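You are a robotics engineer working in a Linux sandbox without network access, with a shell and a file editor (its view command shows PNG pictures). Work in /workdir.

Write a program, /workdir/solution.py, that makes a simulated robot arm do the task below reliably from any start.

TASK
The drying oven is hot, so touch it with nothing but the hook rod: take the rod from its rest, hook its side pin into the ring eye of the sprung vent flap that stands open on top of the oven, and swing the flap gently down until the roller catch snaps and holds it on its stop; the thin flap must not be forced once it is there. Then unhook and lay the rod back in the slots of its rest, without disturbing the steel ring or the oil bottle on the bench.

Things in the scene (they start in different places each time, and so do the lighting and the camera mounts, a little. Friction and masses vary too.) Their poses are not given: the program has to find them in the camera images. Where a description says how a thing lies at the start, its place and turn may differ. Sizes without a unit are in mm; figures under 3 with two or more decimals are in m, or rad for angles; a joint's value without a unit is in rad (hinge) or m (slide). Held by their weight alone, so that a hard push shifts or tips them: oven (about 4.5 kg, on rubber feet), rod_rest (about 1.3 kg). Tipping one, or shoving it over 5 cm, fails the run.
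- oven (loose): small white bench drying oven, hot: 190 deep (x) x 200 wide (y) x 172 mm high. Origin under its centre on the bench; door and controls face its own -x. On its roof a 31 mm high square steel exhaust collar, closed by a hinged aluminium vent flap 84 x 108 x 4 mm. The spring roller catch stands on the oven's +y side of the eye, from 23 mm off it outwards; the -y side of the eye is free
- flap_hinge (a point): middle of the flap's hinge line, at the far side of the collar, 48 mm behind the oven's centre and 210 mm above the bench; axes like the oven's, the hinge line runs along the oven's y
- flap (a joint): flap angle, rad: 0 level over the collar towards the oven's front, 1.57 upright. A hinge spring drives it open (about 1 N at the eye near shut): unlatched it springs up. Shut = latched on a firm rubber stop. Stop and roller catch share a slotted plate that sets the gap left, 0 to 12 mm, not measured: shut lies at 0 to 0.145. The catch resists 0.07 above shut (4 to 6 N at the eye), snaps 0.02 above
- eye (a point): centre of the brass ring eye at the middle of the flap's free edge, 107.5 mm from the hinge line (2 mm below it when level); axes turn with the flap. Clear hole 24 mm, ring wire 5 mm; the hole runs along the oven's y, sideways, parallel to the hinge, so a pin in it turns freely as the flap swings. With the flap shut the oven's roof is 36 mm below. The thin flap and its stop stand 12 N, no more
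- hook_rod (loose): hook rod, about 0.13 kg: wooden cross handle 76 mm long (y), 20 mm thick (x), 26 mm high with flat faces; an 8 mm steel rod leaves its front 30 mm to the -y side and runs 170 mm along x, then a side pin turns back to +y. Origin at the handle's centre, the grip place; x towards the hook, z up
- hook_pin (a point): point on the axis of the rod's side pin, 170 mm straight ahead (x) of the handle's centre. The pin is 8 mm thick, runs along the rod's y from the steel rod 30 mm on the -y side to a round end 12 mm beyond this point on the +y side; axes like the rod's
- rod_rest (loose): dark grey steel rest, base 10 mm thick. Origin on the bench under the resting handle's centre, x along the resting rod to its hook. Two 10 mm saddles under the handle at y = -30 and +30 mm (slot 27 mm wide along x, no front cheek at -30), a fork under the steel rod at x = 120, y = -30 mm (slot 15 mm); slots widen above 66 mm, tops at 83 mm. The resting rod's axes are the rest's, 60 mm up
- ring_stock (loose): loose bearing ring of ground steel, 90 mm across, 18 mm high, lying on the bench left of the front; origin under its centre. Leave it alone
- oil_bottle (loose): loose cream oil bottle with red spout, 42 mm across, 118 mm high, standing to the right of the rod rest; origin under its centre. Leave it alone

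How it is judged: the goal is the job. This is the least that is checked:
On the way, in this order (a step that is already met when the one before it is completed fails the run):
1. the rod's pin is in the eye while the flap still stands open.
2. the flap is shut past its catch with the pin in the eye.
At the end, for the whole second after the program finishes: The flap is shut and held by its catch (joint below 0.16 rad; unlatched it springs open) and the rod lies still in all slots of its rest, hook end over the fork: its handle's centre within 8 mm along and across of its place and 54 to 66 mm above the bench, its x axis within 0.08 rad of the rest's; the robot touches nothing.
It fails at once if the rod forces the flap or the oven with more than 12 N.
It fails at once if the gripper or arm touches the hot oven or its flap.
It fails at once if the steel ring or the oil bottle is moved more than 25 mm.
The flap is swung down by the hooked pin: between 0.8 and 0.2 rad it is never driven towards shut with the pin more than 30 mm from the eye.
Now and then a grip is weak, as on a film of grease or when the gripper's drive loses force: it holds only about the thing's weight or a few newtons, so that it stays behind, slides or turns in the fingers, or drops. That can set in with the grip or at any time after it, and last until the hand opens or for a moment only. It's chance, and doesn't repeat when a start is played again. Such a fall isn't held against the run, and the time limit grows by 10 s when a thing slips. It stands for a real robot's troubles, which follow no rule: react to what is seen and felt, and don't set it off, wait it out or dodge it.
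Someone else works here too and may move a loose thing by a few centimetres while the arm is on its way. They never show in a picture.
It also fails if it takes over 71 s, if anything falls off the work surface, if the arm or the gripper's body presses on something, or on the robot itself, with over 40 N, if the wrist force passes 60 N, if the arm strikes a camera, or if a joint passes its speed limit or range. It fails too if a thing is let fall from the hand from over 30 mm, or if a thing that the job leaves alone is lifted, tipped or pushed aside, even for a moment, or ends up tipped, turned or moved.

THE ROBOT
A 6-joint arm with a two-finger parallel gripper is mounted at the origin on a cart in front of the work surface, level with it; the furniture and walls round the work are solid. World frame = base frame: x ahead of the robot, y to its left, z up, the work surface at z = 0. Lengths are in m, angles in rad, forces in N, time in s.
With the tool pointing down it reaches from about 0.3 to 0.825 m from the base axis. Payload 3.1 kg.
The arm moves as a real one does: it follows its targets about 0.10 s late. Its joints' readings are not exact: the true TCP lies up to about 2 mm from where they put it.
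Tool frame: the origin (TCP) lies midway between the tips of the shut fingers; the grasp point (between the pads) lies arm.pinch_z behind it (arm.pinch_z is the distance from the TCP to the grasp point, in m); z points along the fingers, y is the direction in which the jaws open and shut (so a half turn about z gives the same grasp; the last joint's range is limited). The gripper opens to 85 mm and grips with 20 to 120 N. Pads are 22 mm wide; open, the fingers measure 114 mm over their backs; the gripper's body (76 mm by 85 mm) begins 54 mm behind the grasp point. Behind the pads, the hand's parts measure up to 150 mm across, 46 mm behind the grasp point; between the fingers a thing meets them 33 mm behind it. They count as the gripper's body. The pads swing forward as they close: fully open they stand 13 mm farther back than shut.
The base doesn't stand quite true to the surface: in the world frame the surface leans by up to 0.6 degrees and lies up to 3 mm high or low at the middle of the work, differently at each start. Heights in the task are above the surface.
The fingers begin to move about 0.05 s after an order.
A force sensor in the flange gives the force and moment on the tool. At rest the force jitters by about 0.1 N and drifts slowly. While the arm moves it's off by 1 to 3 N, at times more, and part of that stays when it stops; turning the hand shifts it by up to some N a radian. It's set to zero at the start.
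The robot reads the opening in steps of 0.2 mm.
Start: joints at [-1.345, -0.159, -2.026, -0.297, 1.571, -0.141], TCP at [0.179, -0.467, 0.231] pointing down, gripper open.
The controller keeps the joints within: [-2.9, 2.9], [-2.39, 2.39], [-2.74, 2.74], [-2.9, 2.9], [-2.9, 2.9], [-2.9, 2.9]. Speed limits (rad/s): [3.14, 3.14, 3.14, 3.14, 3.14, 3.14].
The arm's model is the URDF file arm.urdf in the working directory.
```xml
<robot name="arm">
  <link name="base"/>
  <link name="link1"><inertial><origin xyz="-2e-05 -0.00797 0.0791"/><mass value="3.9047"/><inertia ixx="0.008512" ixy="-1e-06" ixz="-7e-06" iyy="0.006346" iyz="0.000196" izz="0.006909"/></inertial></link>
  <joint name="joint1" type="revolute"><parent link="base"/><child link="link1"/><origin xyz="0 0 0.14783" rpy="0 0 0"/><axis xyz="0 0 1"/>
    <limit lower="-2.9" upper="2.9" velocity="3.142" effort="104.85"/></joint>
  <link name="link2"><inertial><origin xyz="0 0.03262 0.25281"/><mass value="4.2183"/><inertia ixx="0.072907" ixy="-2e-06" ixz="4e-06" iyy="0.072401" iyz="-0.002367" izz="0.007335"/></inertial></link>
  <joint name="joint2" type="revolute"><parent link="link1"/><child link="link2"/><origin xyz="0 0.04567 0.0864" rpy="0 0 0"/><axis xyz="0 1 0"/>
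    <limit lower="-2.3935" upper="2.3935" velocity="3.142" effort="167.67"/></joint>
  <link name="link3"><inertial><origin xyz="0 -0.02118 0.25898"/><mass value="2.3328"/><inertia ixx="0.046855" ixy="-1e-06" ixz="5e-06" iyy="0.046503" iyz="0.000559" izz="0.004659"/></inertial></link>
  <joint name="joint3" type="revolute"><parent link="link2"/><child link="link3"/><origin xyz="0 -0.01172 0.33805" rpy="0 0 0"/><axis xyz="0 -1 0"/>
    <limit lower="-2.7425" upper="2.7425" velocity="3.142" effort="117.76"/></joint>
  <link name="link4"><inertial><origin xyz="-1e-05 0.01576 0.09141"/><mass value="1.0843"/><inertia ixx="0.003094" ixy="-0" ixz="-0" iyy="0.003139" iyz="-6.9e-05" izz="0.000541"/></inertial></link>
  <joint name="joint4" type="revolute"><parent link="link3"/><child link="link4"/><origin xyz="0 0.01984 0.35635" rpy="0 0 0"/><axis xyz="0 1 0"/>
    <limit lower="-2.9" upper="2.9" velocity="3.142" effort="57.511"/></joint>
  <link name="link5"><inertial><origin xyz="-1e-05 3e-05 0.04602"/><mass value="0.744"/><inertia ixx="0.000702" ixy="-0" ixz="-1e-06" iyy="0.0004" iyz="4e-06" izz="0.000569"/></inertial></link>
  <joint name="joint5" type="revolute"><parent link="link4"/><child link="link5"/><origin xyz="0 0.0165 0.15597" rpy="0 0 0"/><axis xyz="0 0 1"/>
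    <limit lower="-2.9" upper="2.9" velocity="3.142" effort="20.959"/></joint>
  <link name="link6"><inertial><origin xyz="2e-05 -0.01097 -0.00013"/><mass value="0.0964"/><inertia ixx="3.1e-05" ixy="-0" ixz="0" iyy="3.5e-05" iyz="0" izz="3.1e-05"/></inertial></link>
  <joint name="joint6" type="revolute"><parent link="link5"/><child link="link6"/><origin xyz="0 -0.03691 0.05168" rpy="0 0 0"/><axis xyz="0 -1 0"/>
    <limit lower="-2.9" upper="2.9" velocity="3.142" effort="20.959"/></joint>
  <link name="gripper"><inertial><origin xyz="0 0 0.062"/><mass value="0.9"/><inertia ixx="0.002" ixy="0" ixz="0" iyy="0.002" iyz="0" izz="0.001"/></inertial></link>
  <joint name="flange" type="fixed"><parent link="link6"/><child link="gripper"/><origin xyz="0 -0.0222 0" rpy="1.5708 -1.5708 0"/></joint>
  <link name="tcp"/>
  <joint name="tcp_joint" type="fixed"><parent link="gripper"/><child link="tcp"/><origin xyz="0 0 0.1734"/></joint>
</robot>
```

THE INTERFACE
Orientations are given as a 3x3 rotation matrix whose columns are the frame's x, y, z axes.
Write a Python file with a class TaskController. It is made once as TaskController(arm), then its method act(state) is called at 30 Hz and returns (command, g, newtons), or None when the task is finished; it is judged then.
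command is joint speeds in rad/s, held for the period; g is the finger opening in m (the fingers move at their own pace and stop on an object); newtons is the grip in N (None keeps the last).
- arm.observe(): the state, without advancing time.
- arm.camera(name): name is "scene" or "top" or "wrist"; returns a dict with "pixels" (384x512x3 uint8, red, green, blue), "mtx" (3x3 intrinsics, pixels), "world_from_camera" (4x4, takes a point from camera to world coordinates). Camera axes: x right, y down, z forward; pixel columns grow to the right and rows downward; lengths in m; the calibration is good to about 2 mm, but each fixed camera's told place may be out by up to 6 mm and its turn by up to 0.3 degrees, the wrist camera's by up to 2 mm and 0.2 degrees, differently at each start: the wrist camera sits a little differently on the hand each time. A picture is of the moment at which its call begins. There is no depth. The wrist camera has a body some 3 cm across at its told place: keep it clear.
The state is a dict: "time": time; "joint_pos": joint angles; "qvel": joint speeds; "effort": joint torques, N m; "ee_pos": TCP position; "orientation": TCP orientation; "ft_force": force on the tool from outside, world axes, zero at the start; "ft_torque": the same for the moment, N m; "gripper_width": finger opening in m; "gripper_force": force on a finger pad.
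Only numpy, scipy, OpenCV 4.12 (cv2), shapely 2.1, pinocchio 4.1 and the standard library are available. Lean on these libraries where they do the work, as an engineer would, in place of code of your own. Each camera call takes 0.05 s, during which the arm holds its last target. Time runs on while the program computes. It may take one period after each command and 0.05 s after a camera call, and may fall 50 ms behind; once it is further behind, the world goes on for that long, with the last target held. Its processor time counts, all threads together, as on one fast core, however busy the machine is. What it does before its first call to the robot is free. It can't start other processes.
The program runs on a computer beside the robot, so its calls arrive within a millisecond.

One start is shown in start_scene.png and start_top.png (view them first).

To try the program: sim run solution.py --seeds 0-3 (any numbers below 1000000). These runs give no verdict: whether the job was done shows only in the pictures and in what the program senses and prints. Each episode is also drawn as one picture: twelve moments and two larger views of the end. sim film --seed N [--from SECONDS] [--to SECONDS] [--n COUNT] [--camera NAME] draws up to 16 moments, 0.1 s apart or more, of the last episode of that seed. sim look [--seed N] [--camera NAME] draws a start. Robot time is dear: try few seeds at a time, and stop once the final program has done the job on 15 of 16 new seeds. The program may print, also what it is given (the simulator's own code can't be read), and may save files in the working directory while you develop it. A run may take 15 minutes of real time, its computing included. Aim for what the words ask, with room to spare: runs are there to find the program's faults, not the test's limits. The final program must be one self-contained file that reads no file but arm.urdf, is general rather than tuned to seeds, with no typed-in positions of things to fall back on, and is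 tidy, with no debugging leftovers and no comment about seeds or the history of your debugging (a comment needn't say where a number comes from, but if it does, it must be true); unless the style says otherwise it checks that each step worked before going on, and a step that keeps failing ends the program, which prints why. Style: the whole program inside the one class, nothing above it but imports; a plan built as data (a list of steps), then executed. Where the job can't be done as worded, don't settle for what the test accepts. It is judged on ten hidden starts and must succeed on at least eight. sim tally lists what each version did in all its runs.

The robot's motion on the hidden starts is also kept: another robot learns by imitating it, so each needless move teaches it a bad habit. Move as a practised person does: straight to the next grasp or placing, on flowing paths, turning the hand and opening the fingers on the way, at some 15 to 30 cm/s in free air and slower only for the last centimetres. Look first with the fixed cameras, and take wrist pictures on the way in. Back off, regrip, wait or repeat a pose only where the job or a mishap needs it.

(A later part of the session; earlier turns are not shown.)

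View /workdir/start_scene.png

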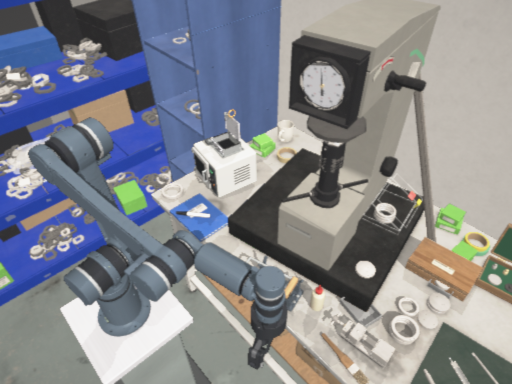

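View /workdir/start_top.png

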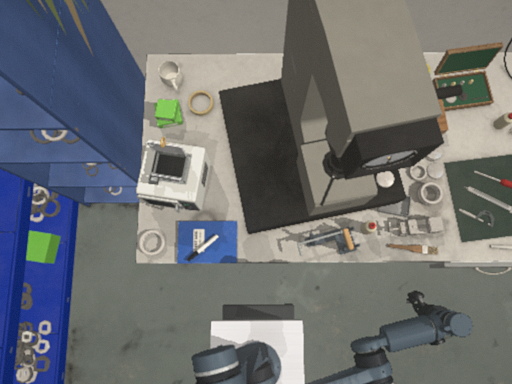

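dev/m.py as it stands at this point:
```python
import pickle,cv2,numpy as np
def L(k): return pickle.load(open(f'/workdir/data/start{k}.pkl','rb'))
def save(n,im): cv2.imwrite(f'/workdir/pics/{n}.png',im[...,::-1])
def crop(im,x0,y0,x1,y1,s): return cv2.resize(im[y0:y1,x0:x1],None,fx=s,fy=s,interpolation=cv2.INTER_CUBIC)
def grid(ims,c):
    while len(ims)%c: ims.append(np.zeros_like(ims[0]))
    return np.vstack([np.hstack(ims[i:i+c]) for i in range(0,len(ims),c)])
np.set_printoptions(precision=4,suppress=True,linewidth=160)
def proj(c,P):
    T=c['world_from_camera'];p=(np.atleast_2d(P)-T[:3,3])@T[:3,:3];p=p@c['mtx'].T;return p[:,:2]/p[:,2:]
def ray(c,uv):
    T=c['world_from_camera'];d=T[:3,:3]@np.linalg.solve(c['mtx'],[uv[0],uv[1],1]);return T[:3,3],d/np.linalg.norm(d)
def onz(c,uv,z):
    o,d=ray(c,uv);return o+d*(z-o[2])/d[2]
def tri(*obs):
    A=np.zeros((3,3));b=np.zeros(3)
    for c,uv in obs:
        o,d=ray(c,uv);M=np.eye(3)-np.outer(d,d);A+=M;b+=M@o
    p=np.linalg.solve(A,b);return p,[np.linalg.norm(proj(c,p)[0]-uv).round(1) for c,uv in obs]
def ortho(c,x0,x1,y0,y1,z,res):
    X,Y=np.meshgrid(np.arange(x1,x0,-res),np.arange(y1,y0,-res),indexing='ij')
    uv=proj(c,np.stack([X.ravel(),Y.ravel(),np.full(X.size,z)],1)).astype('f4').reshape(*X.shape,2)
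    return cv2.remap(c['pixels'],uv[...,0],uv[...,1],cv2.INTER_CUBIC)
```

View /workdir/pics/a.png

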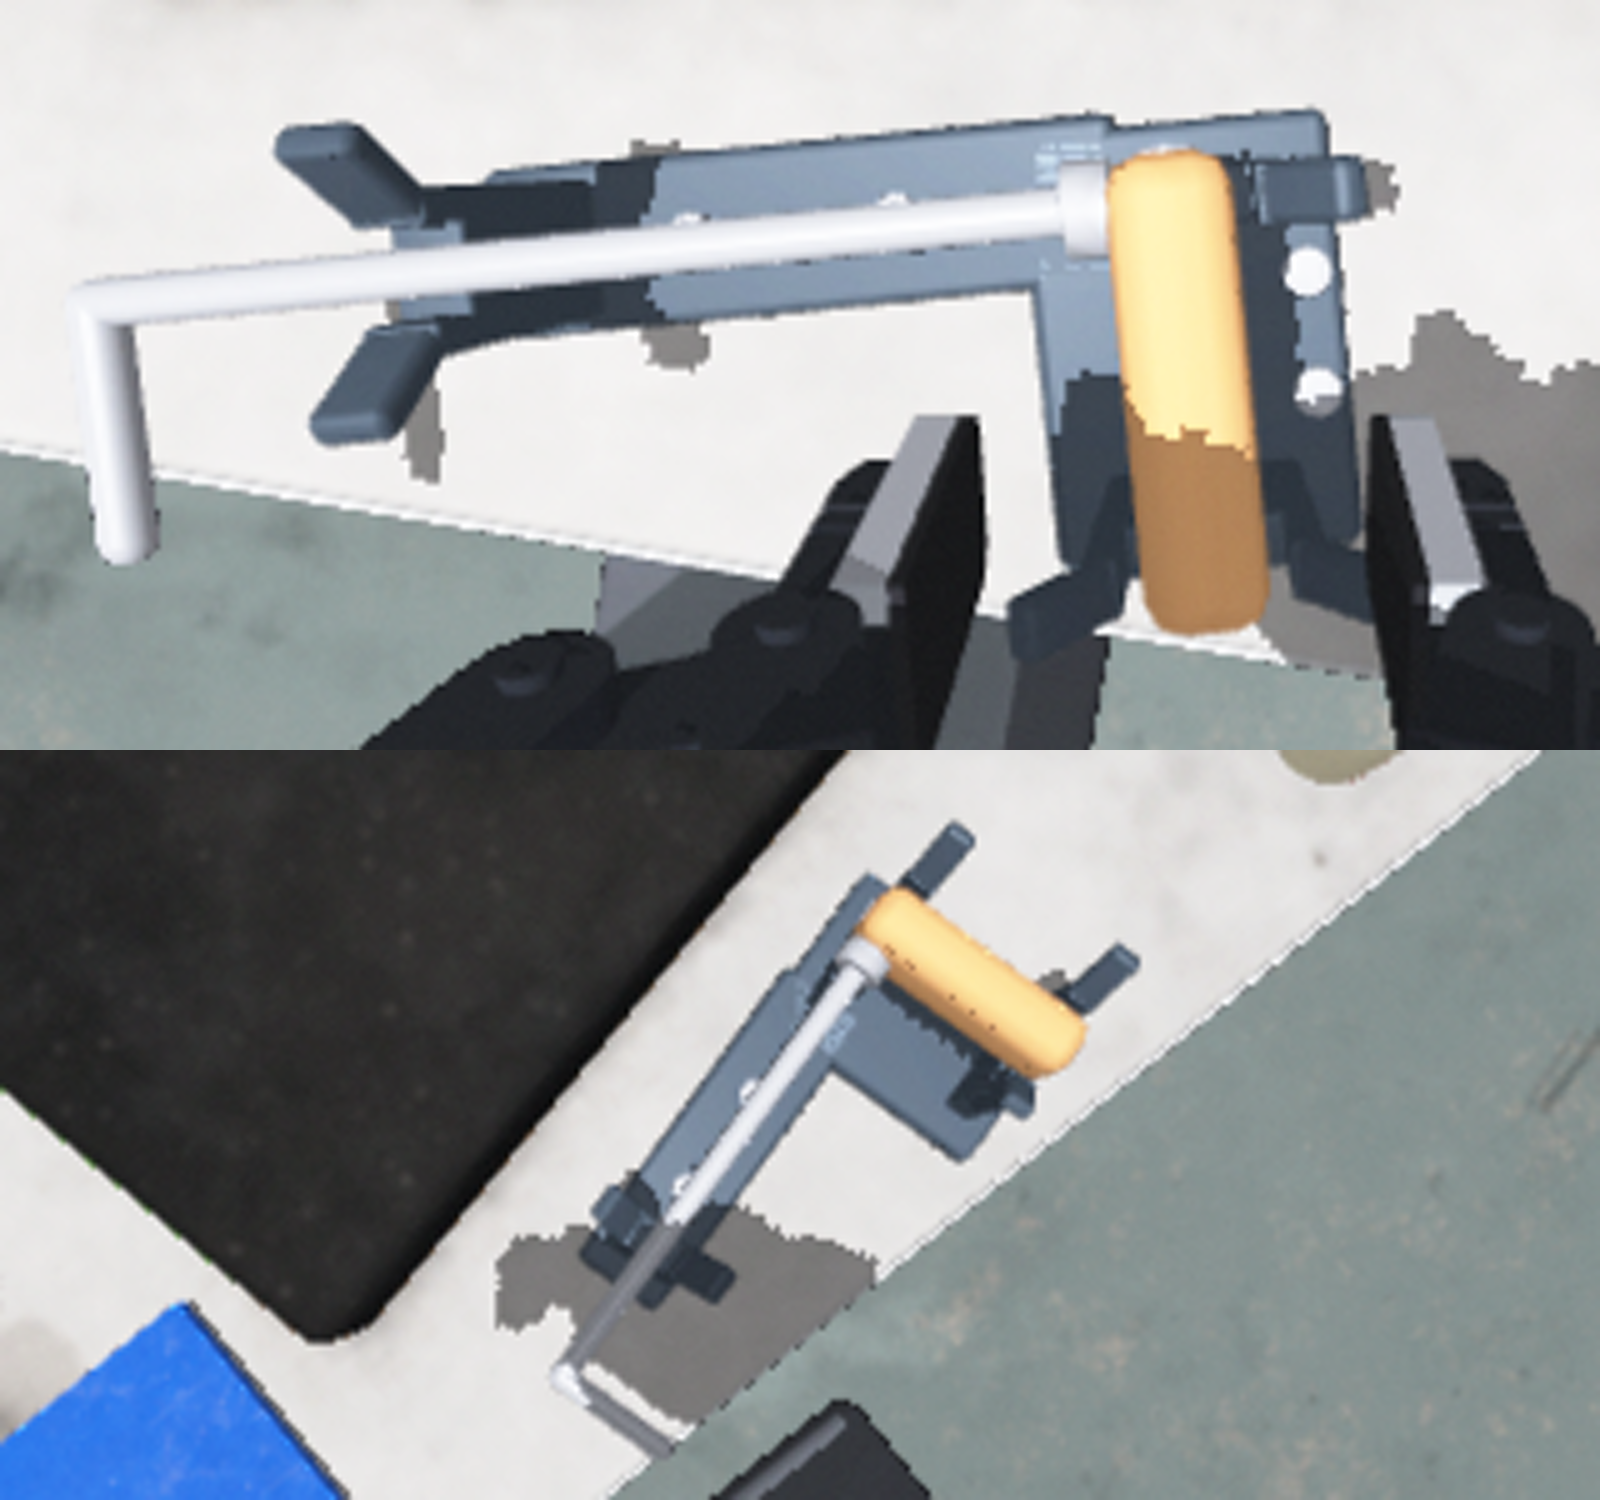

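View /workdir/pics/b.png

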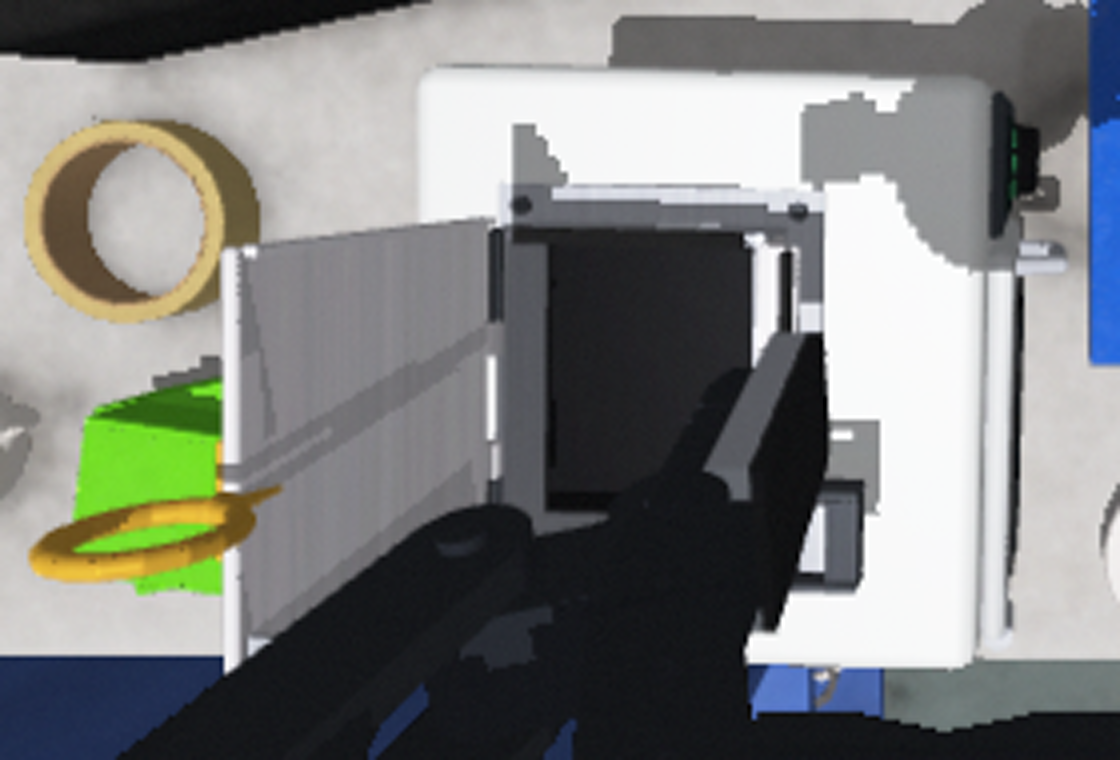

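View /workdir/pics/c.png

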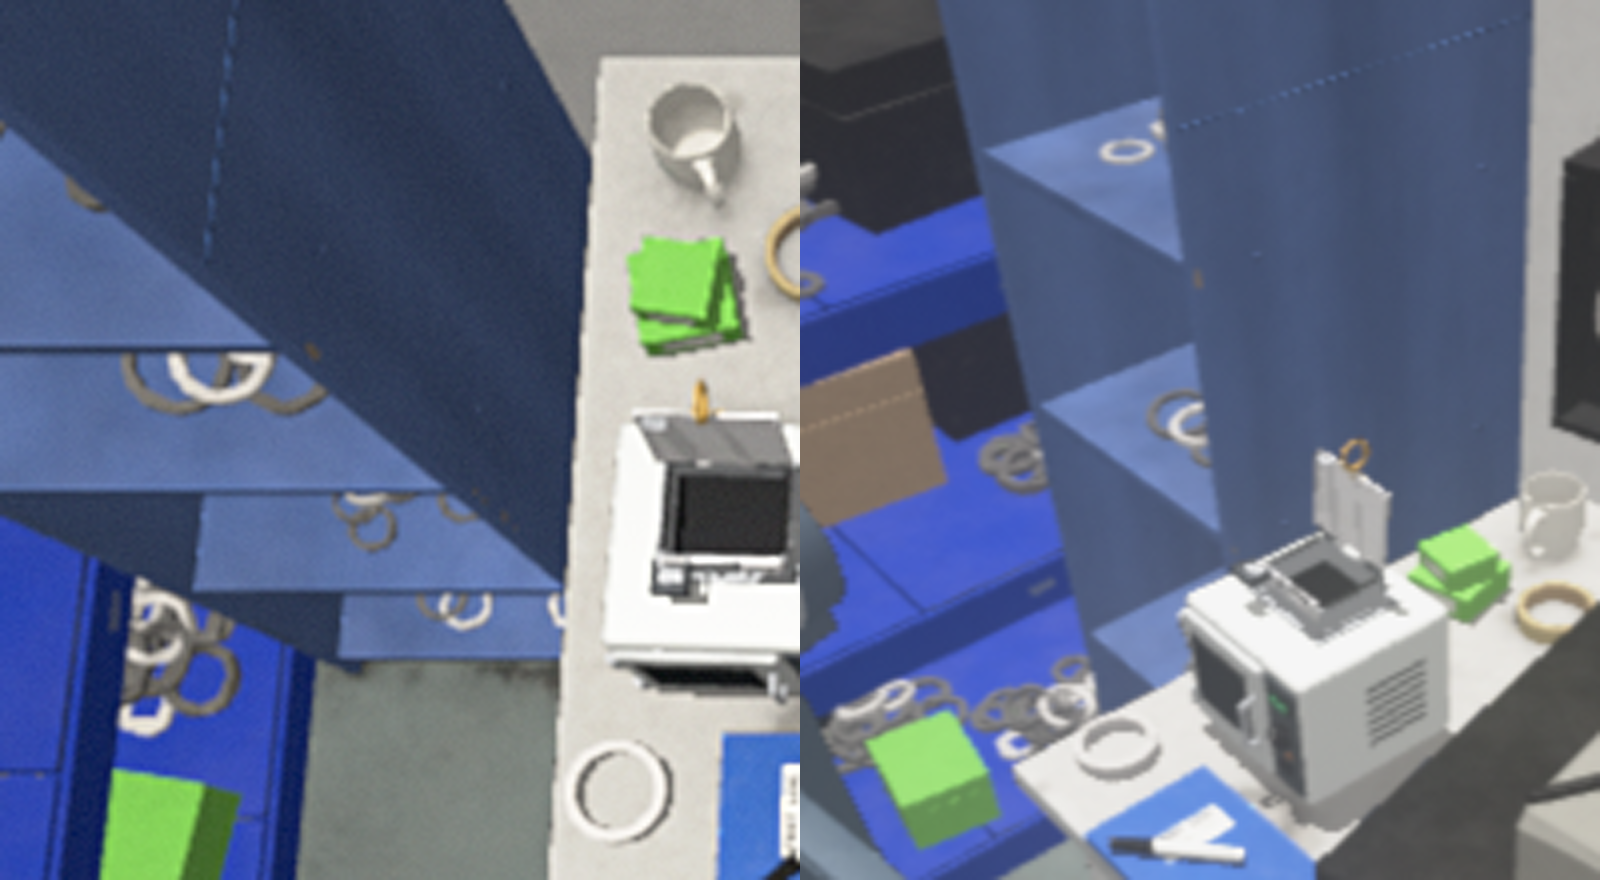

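```bash
cd /workdir/dev; cat > t3.py <<'E'
from m import *
from scipy.optimize import least_squares
log,p=pickle.load(open('../data/survey0.pkl','rb'))
print('cab',tri((p[0]['top'],(313/4,40+350/4)),(p[0]['scene'],(100+398/4,278/4))))
a,b=p[3]['wrist'],p[4]['wrist']
fa=lambda x,y:(10+x/5-.4,150+y/5-.4); fb=lambda x,y:(150+x/5-.4,80+(y-750)/5-.4)
P={}
for n,u,v in [('elbow',(98,308),(568,1378)),('ferr',(1085,210),(862,960)),('in corner',(1033,290),(830,1068)),('front corner',(1062,558),(962,1158)),('back corner',(1322,112),(868,876)),('step',(1112,118),(785,970)),('bolt1',(893,205),(750,1092)),('bolt2',(688,225),(685,1185)),('cheek back-',(1350,187),(960,833)),('cheek front+',(1025,632),(1020,1103)),('fork-',(315,138),(610,1203)),('fork+',(350,428),(720,1285))]:
  P[n],e=tri((a,fa(*u)),(b,fb(*v)));print(n,P[n],e)
d=P['elbow']-P['ferr'];yaw=np.arctan2(d[1],d[0]);R=np.array([[np.cos(yaw),-np.sin(yaw),0],[np.sin(yaw),np.cos(yaw),0],[0,0,1]])
o=P['elbow']-R@[.17,-.03,.06];print(o,yaw)
for n in P: print(n,((P[n]-o)@R*1e3).round(1))
def loc(c,o,R,xr,yr,z,res):
    Y,X=np.meshgrid(np.arange(yr[1],yr[0],-res),np.arange(*xr,res),indexing='ij')
    uv=proj(c,np.stack([X.ravel(),Y.ravel(),np.full(X.size,z)],1)@R.T+o).astype('f4').reshape(*X.shape,2)
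    im=cv2.remap(c['pixels'],uv[...,0],uv[...,1],cv2.INTER_CUBIC)
    for x in np.arange(xr[0],xr[1],.01): im[::4,int(round((x-xr[0])/res))%im.shape[1]]=(255,0,0) if abs(x)>1e-6 else (0,200,0)
    for y in np.arange(yr[0],yr[1],.01): im[int(round((yr[1]-y)/res))%im.shape[0],::4]=(255,0,0) if abs(y)>1e-6 else (0,200,0)
    return im
save('a',grid([loc(p[k]['wrist'],o,R,(-.05,.19),(-.07,.06),z,.00025) for z in (.01,.06,.083) for k in (3,4)],2))
E
python3 t3.py
```

View /workdir/pics/a.png

```text
cab (array([0.7008, 0.4837, 0.4203]), [np.float64(0.3), np.float64(0.2)])
elbow [ 0.3946 -0.0188  0.0617] [np.float64(0.4), np.float64(0.2)]
ferr [ 0.4383 -0.1704  0.0579] [np.float64(0.6), np.float64(0.3)]
in corner [ 0.4167 -0.1574 -0.0001] [np.float64(0.6), np.float64(0.3)]
front corner [ 0.3635 -0.1732  0.0041] [np.float64(0.3), np.float64(0.2)]
back corner [ 0.4625 -0.2102 -0.0035] [np.float64(0.5), np.float64(0.3)]
step [ 0.4542 -0.1672 -0.0043] [np.float64(0.1), np.float64(0.1)]
bolt1 [ 0.4286 -0.1282  0.0082] [np.float64(0.4), np.float64(0.2)]
bolt2 [ 0.4177 -0.0901  0.012 ] [np.float64(0.7), np.float64(0.4)]
cheek back- [ 0.4495 -0.2107  0.0738] [np.float64(0.4), np.float64(0.2)]
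cheek front+ [ 0.3762 -0.1743  0.0795] [np.float64(0.7), np.float64(0.4)]
fork- [ 0.4293 -0.0613  0.0807] [np.float64(0.8), np.float64(0.4)]
fork+ [ 0.3891 -0.0719  0.08  ] [np.float64(0.6), np.float64(0.3)]
[ 0.4129 -0.1905  0.0017] 1.851419339323248
elbow [170. -30.  60.]
ferr [ 12.2 -30.   56.2]
in corner [ 30.7 -12.8  -1.8]
front corner [30.2 42.7  2.4]
back corner [-32.7 -42.2  -5.2]
step [ 10.9 -46.1  -6. ]
bolt1 [ 55.4 -32.4   6.5]
bolt2 [ 95.1 -32.5  10.3]
cheek back- [-29.7 -29.6  72.1]
cheek front+ [25.7 30.8 77.8]
fork- [119.6 -51.6  79. ]
fork+ [120.5 -10.   78.3]
```

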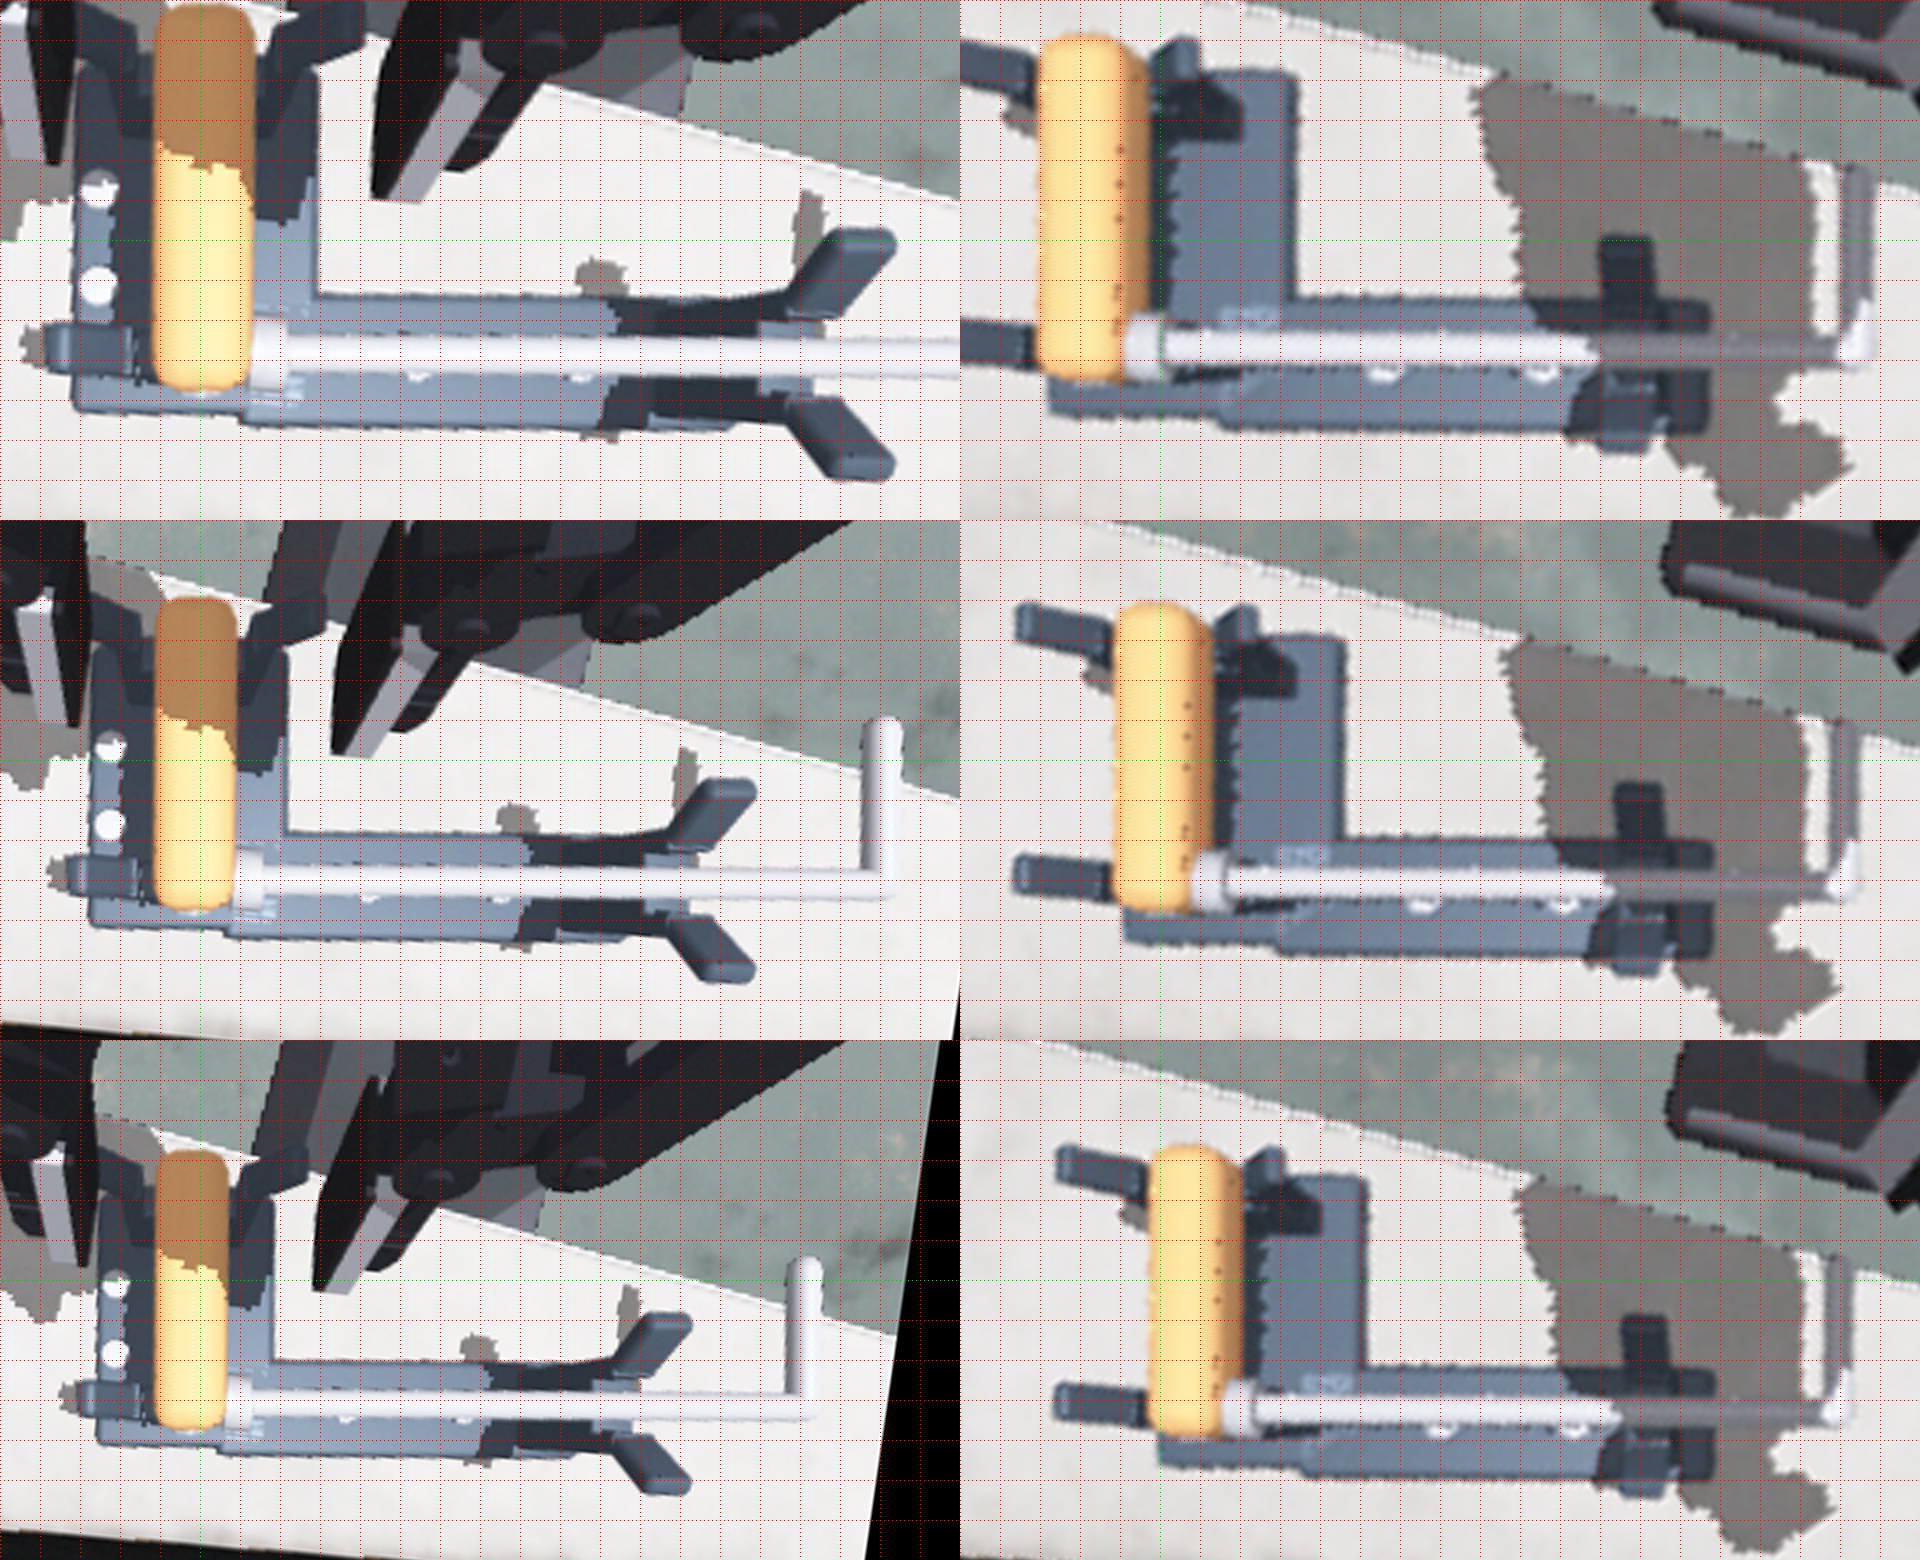

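```bash
cd /workdir/dev; cat > vis.py <<'E'
from types import SimpleNamespace
import cv2, numpy as np, pinocchio as pin
class Vis:
    GREY, WARM = 0, 1
    EYE = np.array([-0.1075, 0.0, -0.002])
    HINGE = np.array([0.048, 0.0, 0.210])
    def __init__(self):
        self.build_models()

    def build_models(self):
        handle = self.box((-10, -38, -13), (10, 38, 13), 5, rounding=6, channel=self.WARM, sign=1)
        self.rod_model = self.join(handle, self.tube((22, -30, 0), (165, -30, 0), 4, 8),
                                   self.tube((170, -24, 0), (170, 8, 0), 4, 4))
        rest = [self.box((-30, -42, 0), (30, 42, 10), 7, sign=-1), self.box((10, -46, 0), (135, -14, 10), 7, sign=-1)]
        self.rest_model = self.join(*rest)
        ring = [self.EYE * 1e3 + 14.5 * np.array([np.cos(a), 0, np.sin(a)]) for a in np.linspace(0.6, 2 * np.pi - 0.6, 17)]
        self.oven_model = self.join(
            self.box((-95, -100, 10), (95, 100, 172), 12, rounding=6, creases=True),
            self.box((-36, -48, 172), (42, 48, 203), 9, creases=True),
            self.box((-84, -54, -4), (0, 54, 0), 7, hinged=True),
            *[self.tube(a, b, 2.5, 5, channel=self.WARM, sign=1, hinged=True) for a, b in zip(ring, ring[1:])])

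    @staticmethod
    def box(low, high, step, rounding=0, channel=0, sign=0, creases=False, hinged=False):
        low, high, axes, rows = np.array(low, float), np.array(high, float), np.eye(3), []
        middle, half = (low + high) / 2, (high - low) / 2 - rounding
        for k in range(3):
            i, j, count = (k + 1) % 3, (k + 2) % 3, int(2 * half[k] / step)
            for a in (axes[i], -axes[i]):
                for b in (axes[j], -axes[j]):
                    for s in (np.arange(count) + 0.5) / max(count, 1) * 2 - 1:
                        point = middle + half * (a + b + s * axes[k])
                        rows.append([*point / 1e3, *axes[k], *a, *b, rounding / 1e3, 0, channel, sign, creases, hinged])
        return rows, [[*middle / 1e3, *(half + 0.6 * rounding - 0.3) / 1e3, hinged]]

    @staticmethod
    def tube(start, end, radius, step, channel=0, sign=0, hinged=False):
        start, along = np.array(start, float), np.subtract(end, start)
        count = max(1, int(np.linalg.norm(along) / step))
        return [[*(start + along * (k + 0.5) / count) / 1e3, *along / np.linalg.norm(along), *np.zeros(6),
                 radius / 1e3, side, channel, sign, False, hinged] for k in range(count) for side in (1, -1)], []

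    @staticmethod
    def join(*parts):
        e = np.array([row for rows, _ in parts for row in rows], float)
        return SimpleNamespace(point=e[:, 0:3], along=e[:, 3:6], face_a=e[:, 6:9], face_b=e[:, 9:12], radius=e[:, 12],
                               side=e[:, 13], channel=e[:, 14].astype(int), sign=e[:, 15], crease=e[:, 16] > 0,
                               hinged=e[:, 17] > 0, solids=np.array([s for _, solids in parts for s in solids], float))

    def view(self, shot, name, frame=None):
        rgb = cv2.GaussianBlur(shot["pixels"].astype(np.float32), (3, 3), 0.6)
        r, g, b = cv2.split(rgb)
        planes = [(r + g + b) / 3, r - b - 2 * np.maximum(g - r, 0)]
        hidden = np.zeros(r.shape, np.uint8)
        if name == "wrist":
            dark = (planes[0] < 42).astype(np.uint8)
            dark[:228] = 0
            _, labels = cv2.connectedComponents(dark)
            if dark[-1, 256]:
                hidden = cv2.dilate((labels == labels[-1, 256]).astype(np.uint8), np.ones((7, 7), np.uint8))
        pose = pin.SE3(shot["world_from_camera"])
        return SimpleNamespace(name=name, pixels=shot["pixels"], planes=planes, hidden=hidden, mtx=shot["mtx"], pose=pose, fields=None)

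    @staticmethod
    def project(view, points):
        p = (points - view.pose.translation) @ view.pose.rotation @ view.mtx.T
        return p[..., :2] / np.maximum(p[..., 2:], 1e-3)

    @staticmethod
    def frame(x):
        return pin.SE3(pin.rpy.rpyToMatrix(x[3], x[4], x[5]), np.array(x[:3]))

    def flap_frame(self, x):
        return self.frame(x) * pin.SE3(pin.rpy.rpyToMatrix(0, x[6], 0), self.HINGE)

    def place(self, x, points, hinged, vectors=False):
        out = np.empty_like(points)
        for chosen, frame in ((~hinged, self.frame), (hinged, self.flap_frame)):
            if chosen.any():
                f = frame(x)
                out[chosen] = points[chosen] @ f.rotation.T + (0 if vectors else f.translation)
        return out

    def outline(self, model, x, view):
        """Model points that should show as edges in the view, with their outward image normals."""
        eyes = np.array([self.frame(x).actInv(view.pose.translation), self.flap_frame(x).actInv(view.pose.translation)])
        sight = eyes[model.hinged.astype(int)] - model.point
        sight /= np.linalg.norm(sight, axis=1, keepdims=True)
        across = np.cross(model.along, sight)
        broad = np.linalg.norm(across, axis=1)
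        across /= broad[:, None] + 1e-9
        a, b = (model.face_a * sight).sum(1) > 0, (model.face_b * sight).sum(1) > 0
        corner = (model.face_a + model.face_b) / np.sqrt(2)
        across *= np.where(model.side != 0, model.side, np.sign((across * corner).sum(1)))[:, None]
        crease = a & b & model.crease
        points = model.point + model.radius[:, None] * np.where(crease[:, None], corner, across)
        keep = ((a != b) | crease | (model.side != 0)) & (broad > 0.25)
        world = self.place(x, points, model.hinged)
        for solid in model.solids:
            f = self.flap_frame(x) if solid[6] else self.frame(x)
            start = (world - f.translation) @ f.rotation - solid[:3]
            ray = eyes[int(solid[6])] - solid[:3] - start + 1e-9
            t0, t1 = (-solid[3:6] - start) / ray, (solid[3:6] - start) / ray
            keep &= np.minimum(t0, t1).max(1).clip(0) > np.maximum(t0, t1).min(1)
        uv = self.project(view, world)
        tangent = self.project(view, world + 1e-3 * self.place(x, model.along, model.hinged, True)) - uv
        outward = self.project(view, world + 1e-3 * self.place(x, across, model.hinged, True)) - uv
        normal = tangent[:, ::-1] * [1, -1]
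        normal *= (np.sign((normal * outward).sum(1)) / (np.linalg.norm(normal, axis=1) + 1e-9))[:, None]
        keep &= ((uv > 3) & (uv < (508, 380))).all(1)
        keep[keep] = view.hidden[uv[keep, 1].astype(int), uv[keep, 0].astype(int)] == 0
        return SimpleNamespace(point=points[keep], hinged=model.hinged[keep], uv=uv[keep], normal=normal[keep],
                               channel=model.channel[keep], sign=model.sign[keep])

    @staticmethod
    def edge_offsets(view, line, shift, reach):
        """Distance along each normal to the best image edge, and how much that edge is trusted."""
        steps = np.arange(-reach - 1.0, reach + 1.1, 0.5)
        at = ((line.uv + shift)[:, None] + steps[:, None] * line.normal[:, None]).astype(np.float32)
        grey, warm = (cv2.remap(p, at, None, cv2.INTER_LINEAR, borderMode=cv2.BORDER_REPLICATE) for p in view.planes)
        profile = np.where(line.channel[:, None] == 0, grey, warm)
        fall = profile[:, :-2] - profile[:, 2:]
        fall = np.where(line.sign[:, None] == 0, np.abs(fall), fall * line.sign[:, None])
        before, mid, after = fall[:, :-2], fall[:, 1:-1], fall[:, 2:]
        merit = np.where((mid >= before) & (mid > after) & (mid > 5), mid / (mid + 25), 0)
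        best = np.argmax(merit * np.exp(-(steps[2:-2] / reach) ** 2), 1)
        pick = np.arange(len(best)), best
        fine = 0.25 * (after[pick] - before[pick]) / np.maximum(2 * mid[pick] - before[pick] - after[pick], 1e-3)
        return steps[2:-2][best] + fine.clip(-0.25, 0.25), np.minimum(2 * merit[pick], 1)

    def fit(self, model, x, views, spread, prior=None, reaches=(6, 4, 3, 2, 2), slack=None):
        x, spread = np.array(x, float), np.array(spread, float)
        prior, free = (x.copy() if prior is None else prior), np.flatnonzero(spread)
        slack = np.repeat([1e-3] * len(views) if slack is None else slack, 2)
        shifts, n = np.zeros(2 * len(views)), len(free)
        stiffness = np.r_[spread[free], slack] ** -2.0
        for reach in reaches:
            rows, errors, trusts = [], [], []
            for k, view in enumerate(views):
                line = self.outline(model, x, view)
                if not len(line.uv):
                    continue
                error, trust = self.edge_offsets(view, line, shifts[2 * k:2 * k + 2], reach)
                jac = np.zeros((len(error), len(stiffness)))
                for column, i in enumerate(free):
                    moved = self.place(x + 1e-5 * np.eye(7)[i], line.point, line.hinged)
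                    jac[:, column] = ((self.project(view, moved) - line.uv) * line.normal).sum(1) / 1e-5
                jac[:, n + 2 * k:n + 2 * k + 2] = line.normal
                rows.append(jac), errors.append(error), trusts.append(trust)
            if not rows:
                return x, 0.0
            jac, error, trust = np.vstack(rows), np.concatenate(errors), np.concatenate(trusts)
            step = np.zeros(len(stiffness))
            for _ in range(4):
                weight = trust / (1 + ((error - jac @ step) / (0.3 * reach)) ** 2) ** 2
                step = np.linalg.solve(jac.T @ (weight[:, None] * jac) + np.diag(stiffness),
                                       jac.T @ (weight * error) + stiffness * np.r_[(prior - x)[free], -shifts])
            x[free] += step[:n]
            shifts += step[n:]
        self.shifts = shifts
        return x, float((trust * (np.abs(error - jac @ step) < 0.9)).sum() / max(len(trust), 30))
E
cat >> m.py <<'E'
def overlay(V,items,view,s=4,shift=(0,0),size=None):
    L_=[V.outline(m,x,view) for m,x in items]
    uv=np.vstack([l.uv for l in L_])+shift
    if not len(uv): return np.zeros((size[1],size[0],3),'u1')
    lo=np.maximum(uv.min(0)-12,0).astype(int);hi=np.minimum(uv.max(0)+12,(512,384)).astype(int)
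    if size: s=min(size[0]/(hi-lo)[0],size[1]/(hi-lo)[1])*.995
    im=crop(view.pixels,*lo,*hi,s).copy()
    for l,col in zip(L_,((255,0,0),(0,255,0),(255,0,255))):
        for p in l.uv+shift: cv2.circle(im,tuple(np.round((p-lo+.5)*s-.5).astype(int).tolist()),1,col,-1)
    if size:
        o=np.zeros((size[1],size[0],3),'u1');o[:im.shape[0],:im.shape[1]]=im;return o
    return im
E
cat > t4.py <<'E'
from m import *
from vis import Vis
import time
V=Vis()
log,p=pickle.load(open('../data/survey0.pkl','rb'))
ims=[]
for k in (1,2,3,4):
    v=V.view(p[k]['wrist'],'wrist');t=time.process_time()
    x,q=V.fit(V.rod_model,[.4129,-.1905,.06,0,0,1.85,0],[v],[.02,.02,.004,0,0,.2,0]);t=time.process_time()-t
    y,r=V.fit(V.rest_model,[.4129,-.1905,.0,0,0,1.85,0],[v],[.02,.02,.004,0,0,.2,0]);print(x,q,y,r,t)
    ims.append(overlay(V,[(V.rod_model,x),(V.rest_model,y)],v,size=(900,500)))
save('a',grid(ims,2));ims=[]
for k,n in ((0,'top'),(0,'scene'),(5,'wrist'),(6,'wrist'),(7,'wrist'),(8,'wrist')):
    v=V.view(p[k][n],n)
    x,q=V.fit(V.oven_model,[.645,.245,.0,0,0,-.03,1.65],[v],[.02,.02,.004,0,0,.2,.2],reaches=(12,10,8,6,4,3,2,2));print(x,q,V.flap_frame(x).act(V.EYE))
    ims.append(overlay(V,[(V.oven_model,x)],v,size=(660,700)))
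save('b',grid(ims,3))
E
python3 t4.py
```

View /workdir/pics/a.png

View /workdir/pics/b.png

```text
[ 0.4132 -0.1914  0.0637  0.      0.      1.8475  0.    ] 0.8211009368161302 [ 0.4137 -0.1921  0.0045  0.      0.      1.8448  0.    ] 0.4590387623108829 0.009045411999999975
[ 0.413  -0.192   0.0642  0.      0.      1.8414  0.    ] 0.8688219308836578 [ 0.4146 -0.1914  0.0038  0.      0.      1.8527  0.    ] 0.4577686510159823 0.007420334000000084
[ 0.4137 -0.192   0.064   0.      0.      1.845   0.    ] 0.7402363424422698 [ 0.4144 -0.1911  0.0057  0.      0.      1.856   0.    ] 0.5147134644423506 0.0067344169999999925
[ 0.4131 -0.1895  0.0611  0.      0.      1.8462  0.    ] 0.8746519060383606 [ 0.4143 -0.1878  0.0021  0.      0.      1.8528  0.    ] 0.4726814088143581 0.007686250999999977
[ 0.6414  0.2468 -0.0009  0.      0.     -0.032   1.6722] 0.6375075827667506 [0.6983 0.2449 0.3162]
[ 0.6378  0.255   0.0028  0.      0.     -0.0388  1.759 ] 0.5595039848449002 [0.7039 0.2524 0.3188]
[ 0.6453  0.2489 -0.0019  0.      0.     -0.0186  1.5348] 0.507359735543394 [0.6874 0.2481 0.3154]
[ 0.6396  0.2487  0.0001  0.      0.     -0.0314  1.6832] 0.5750312190579177 [0.6976 0.2469 0.3171]
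[ 0.6407  0.249   0.002   0.      0.     -0.0171  1.8427] 0.5334617883574609 [0.7156 0.2477 0.3161]
[ 0.6387  0.2449  0.0008  0.      0.     -0.1014  1.65  ] 0.45269683998927396 [0.6929 0.2394 0.3182]
```

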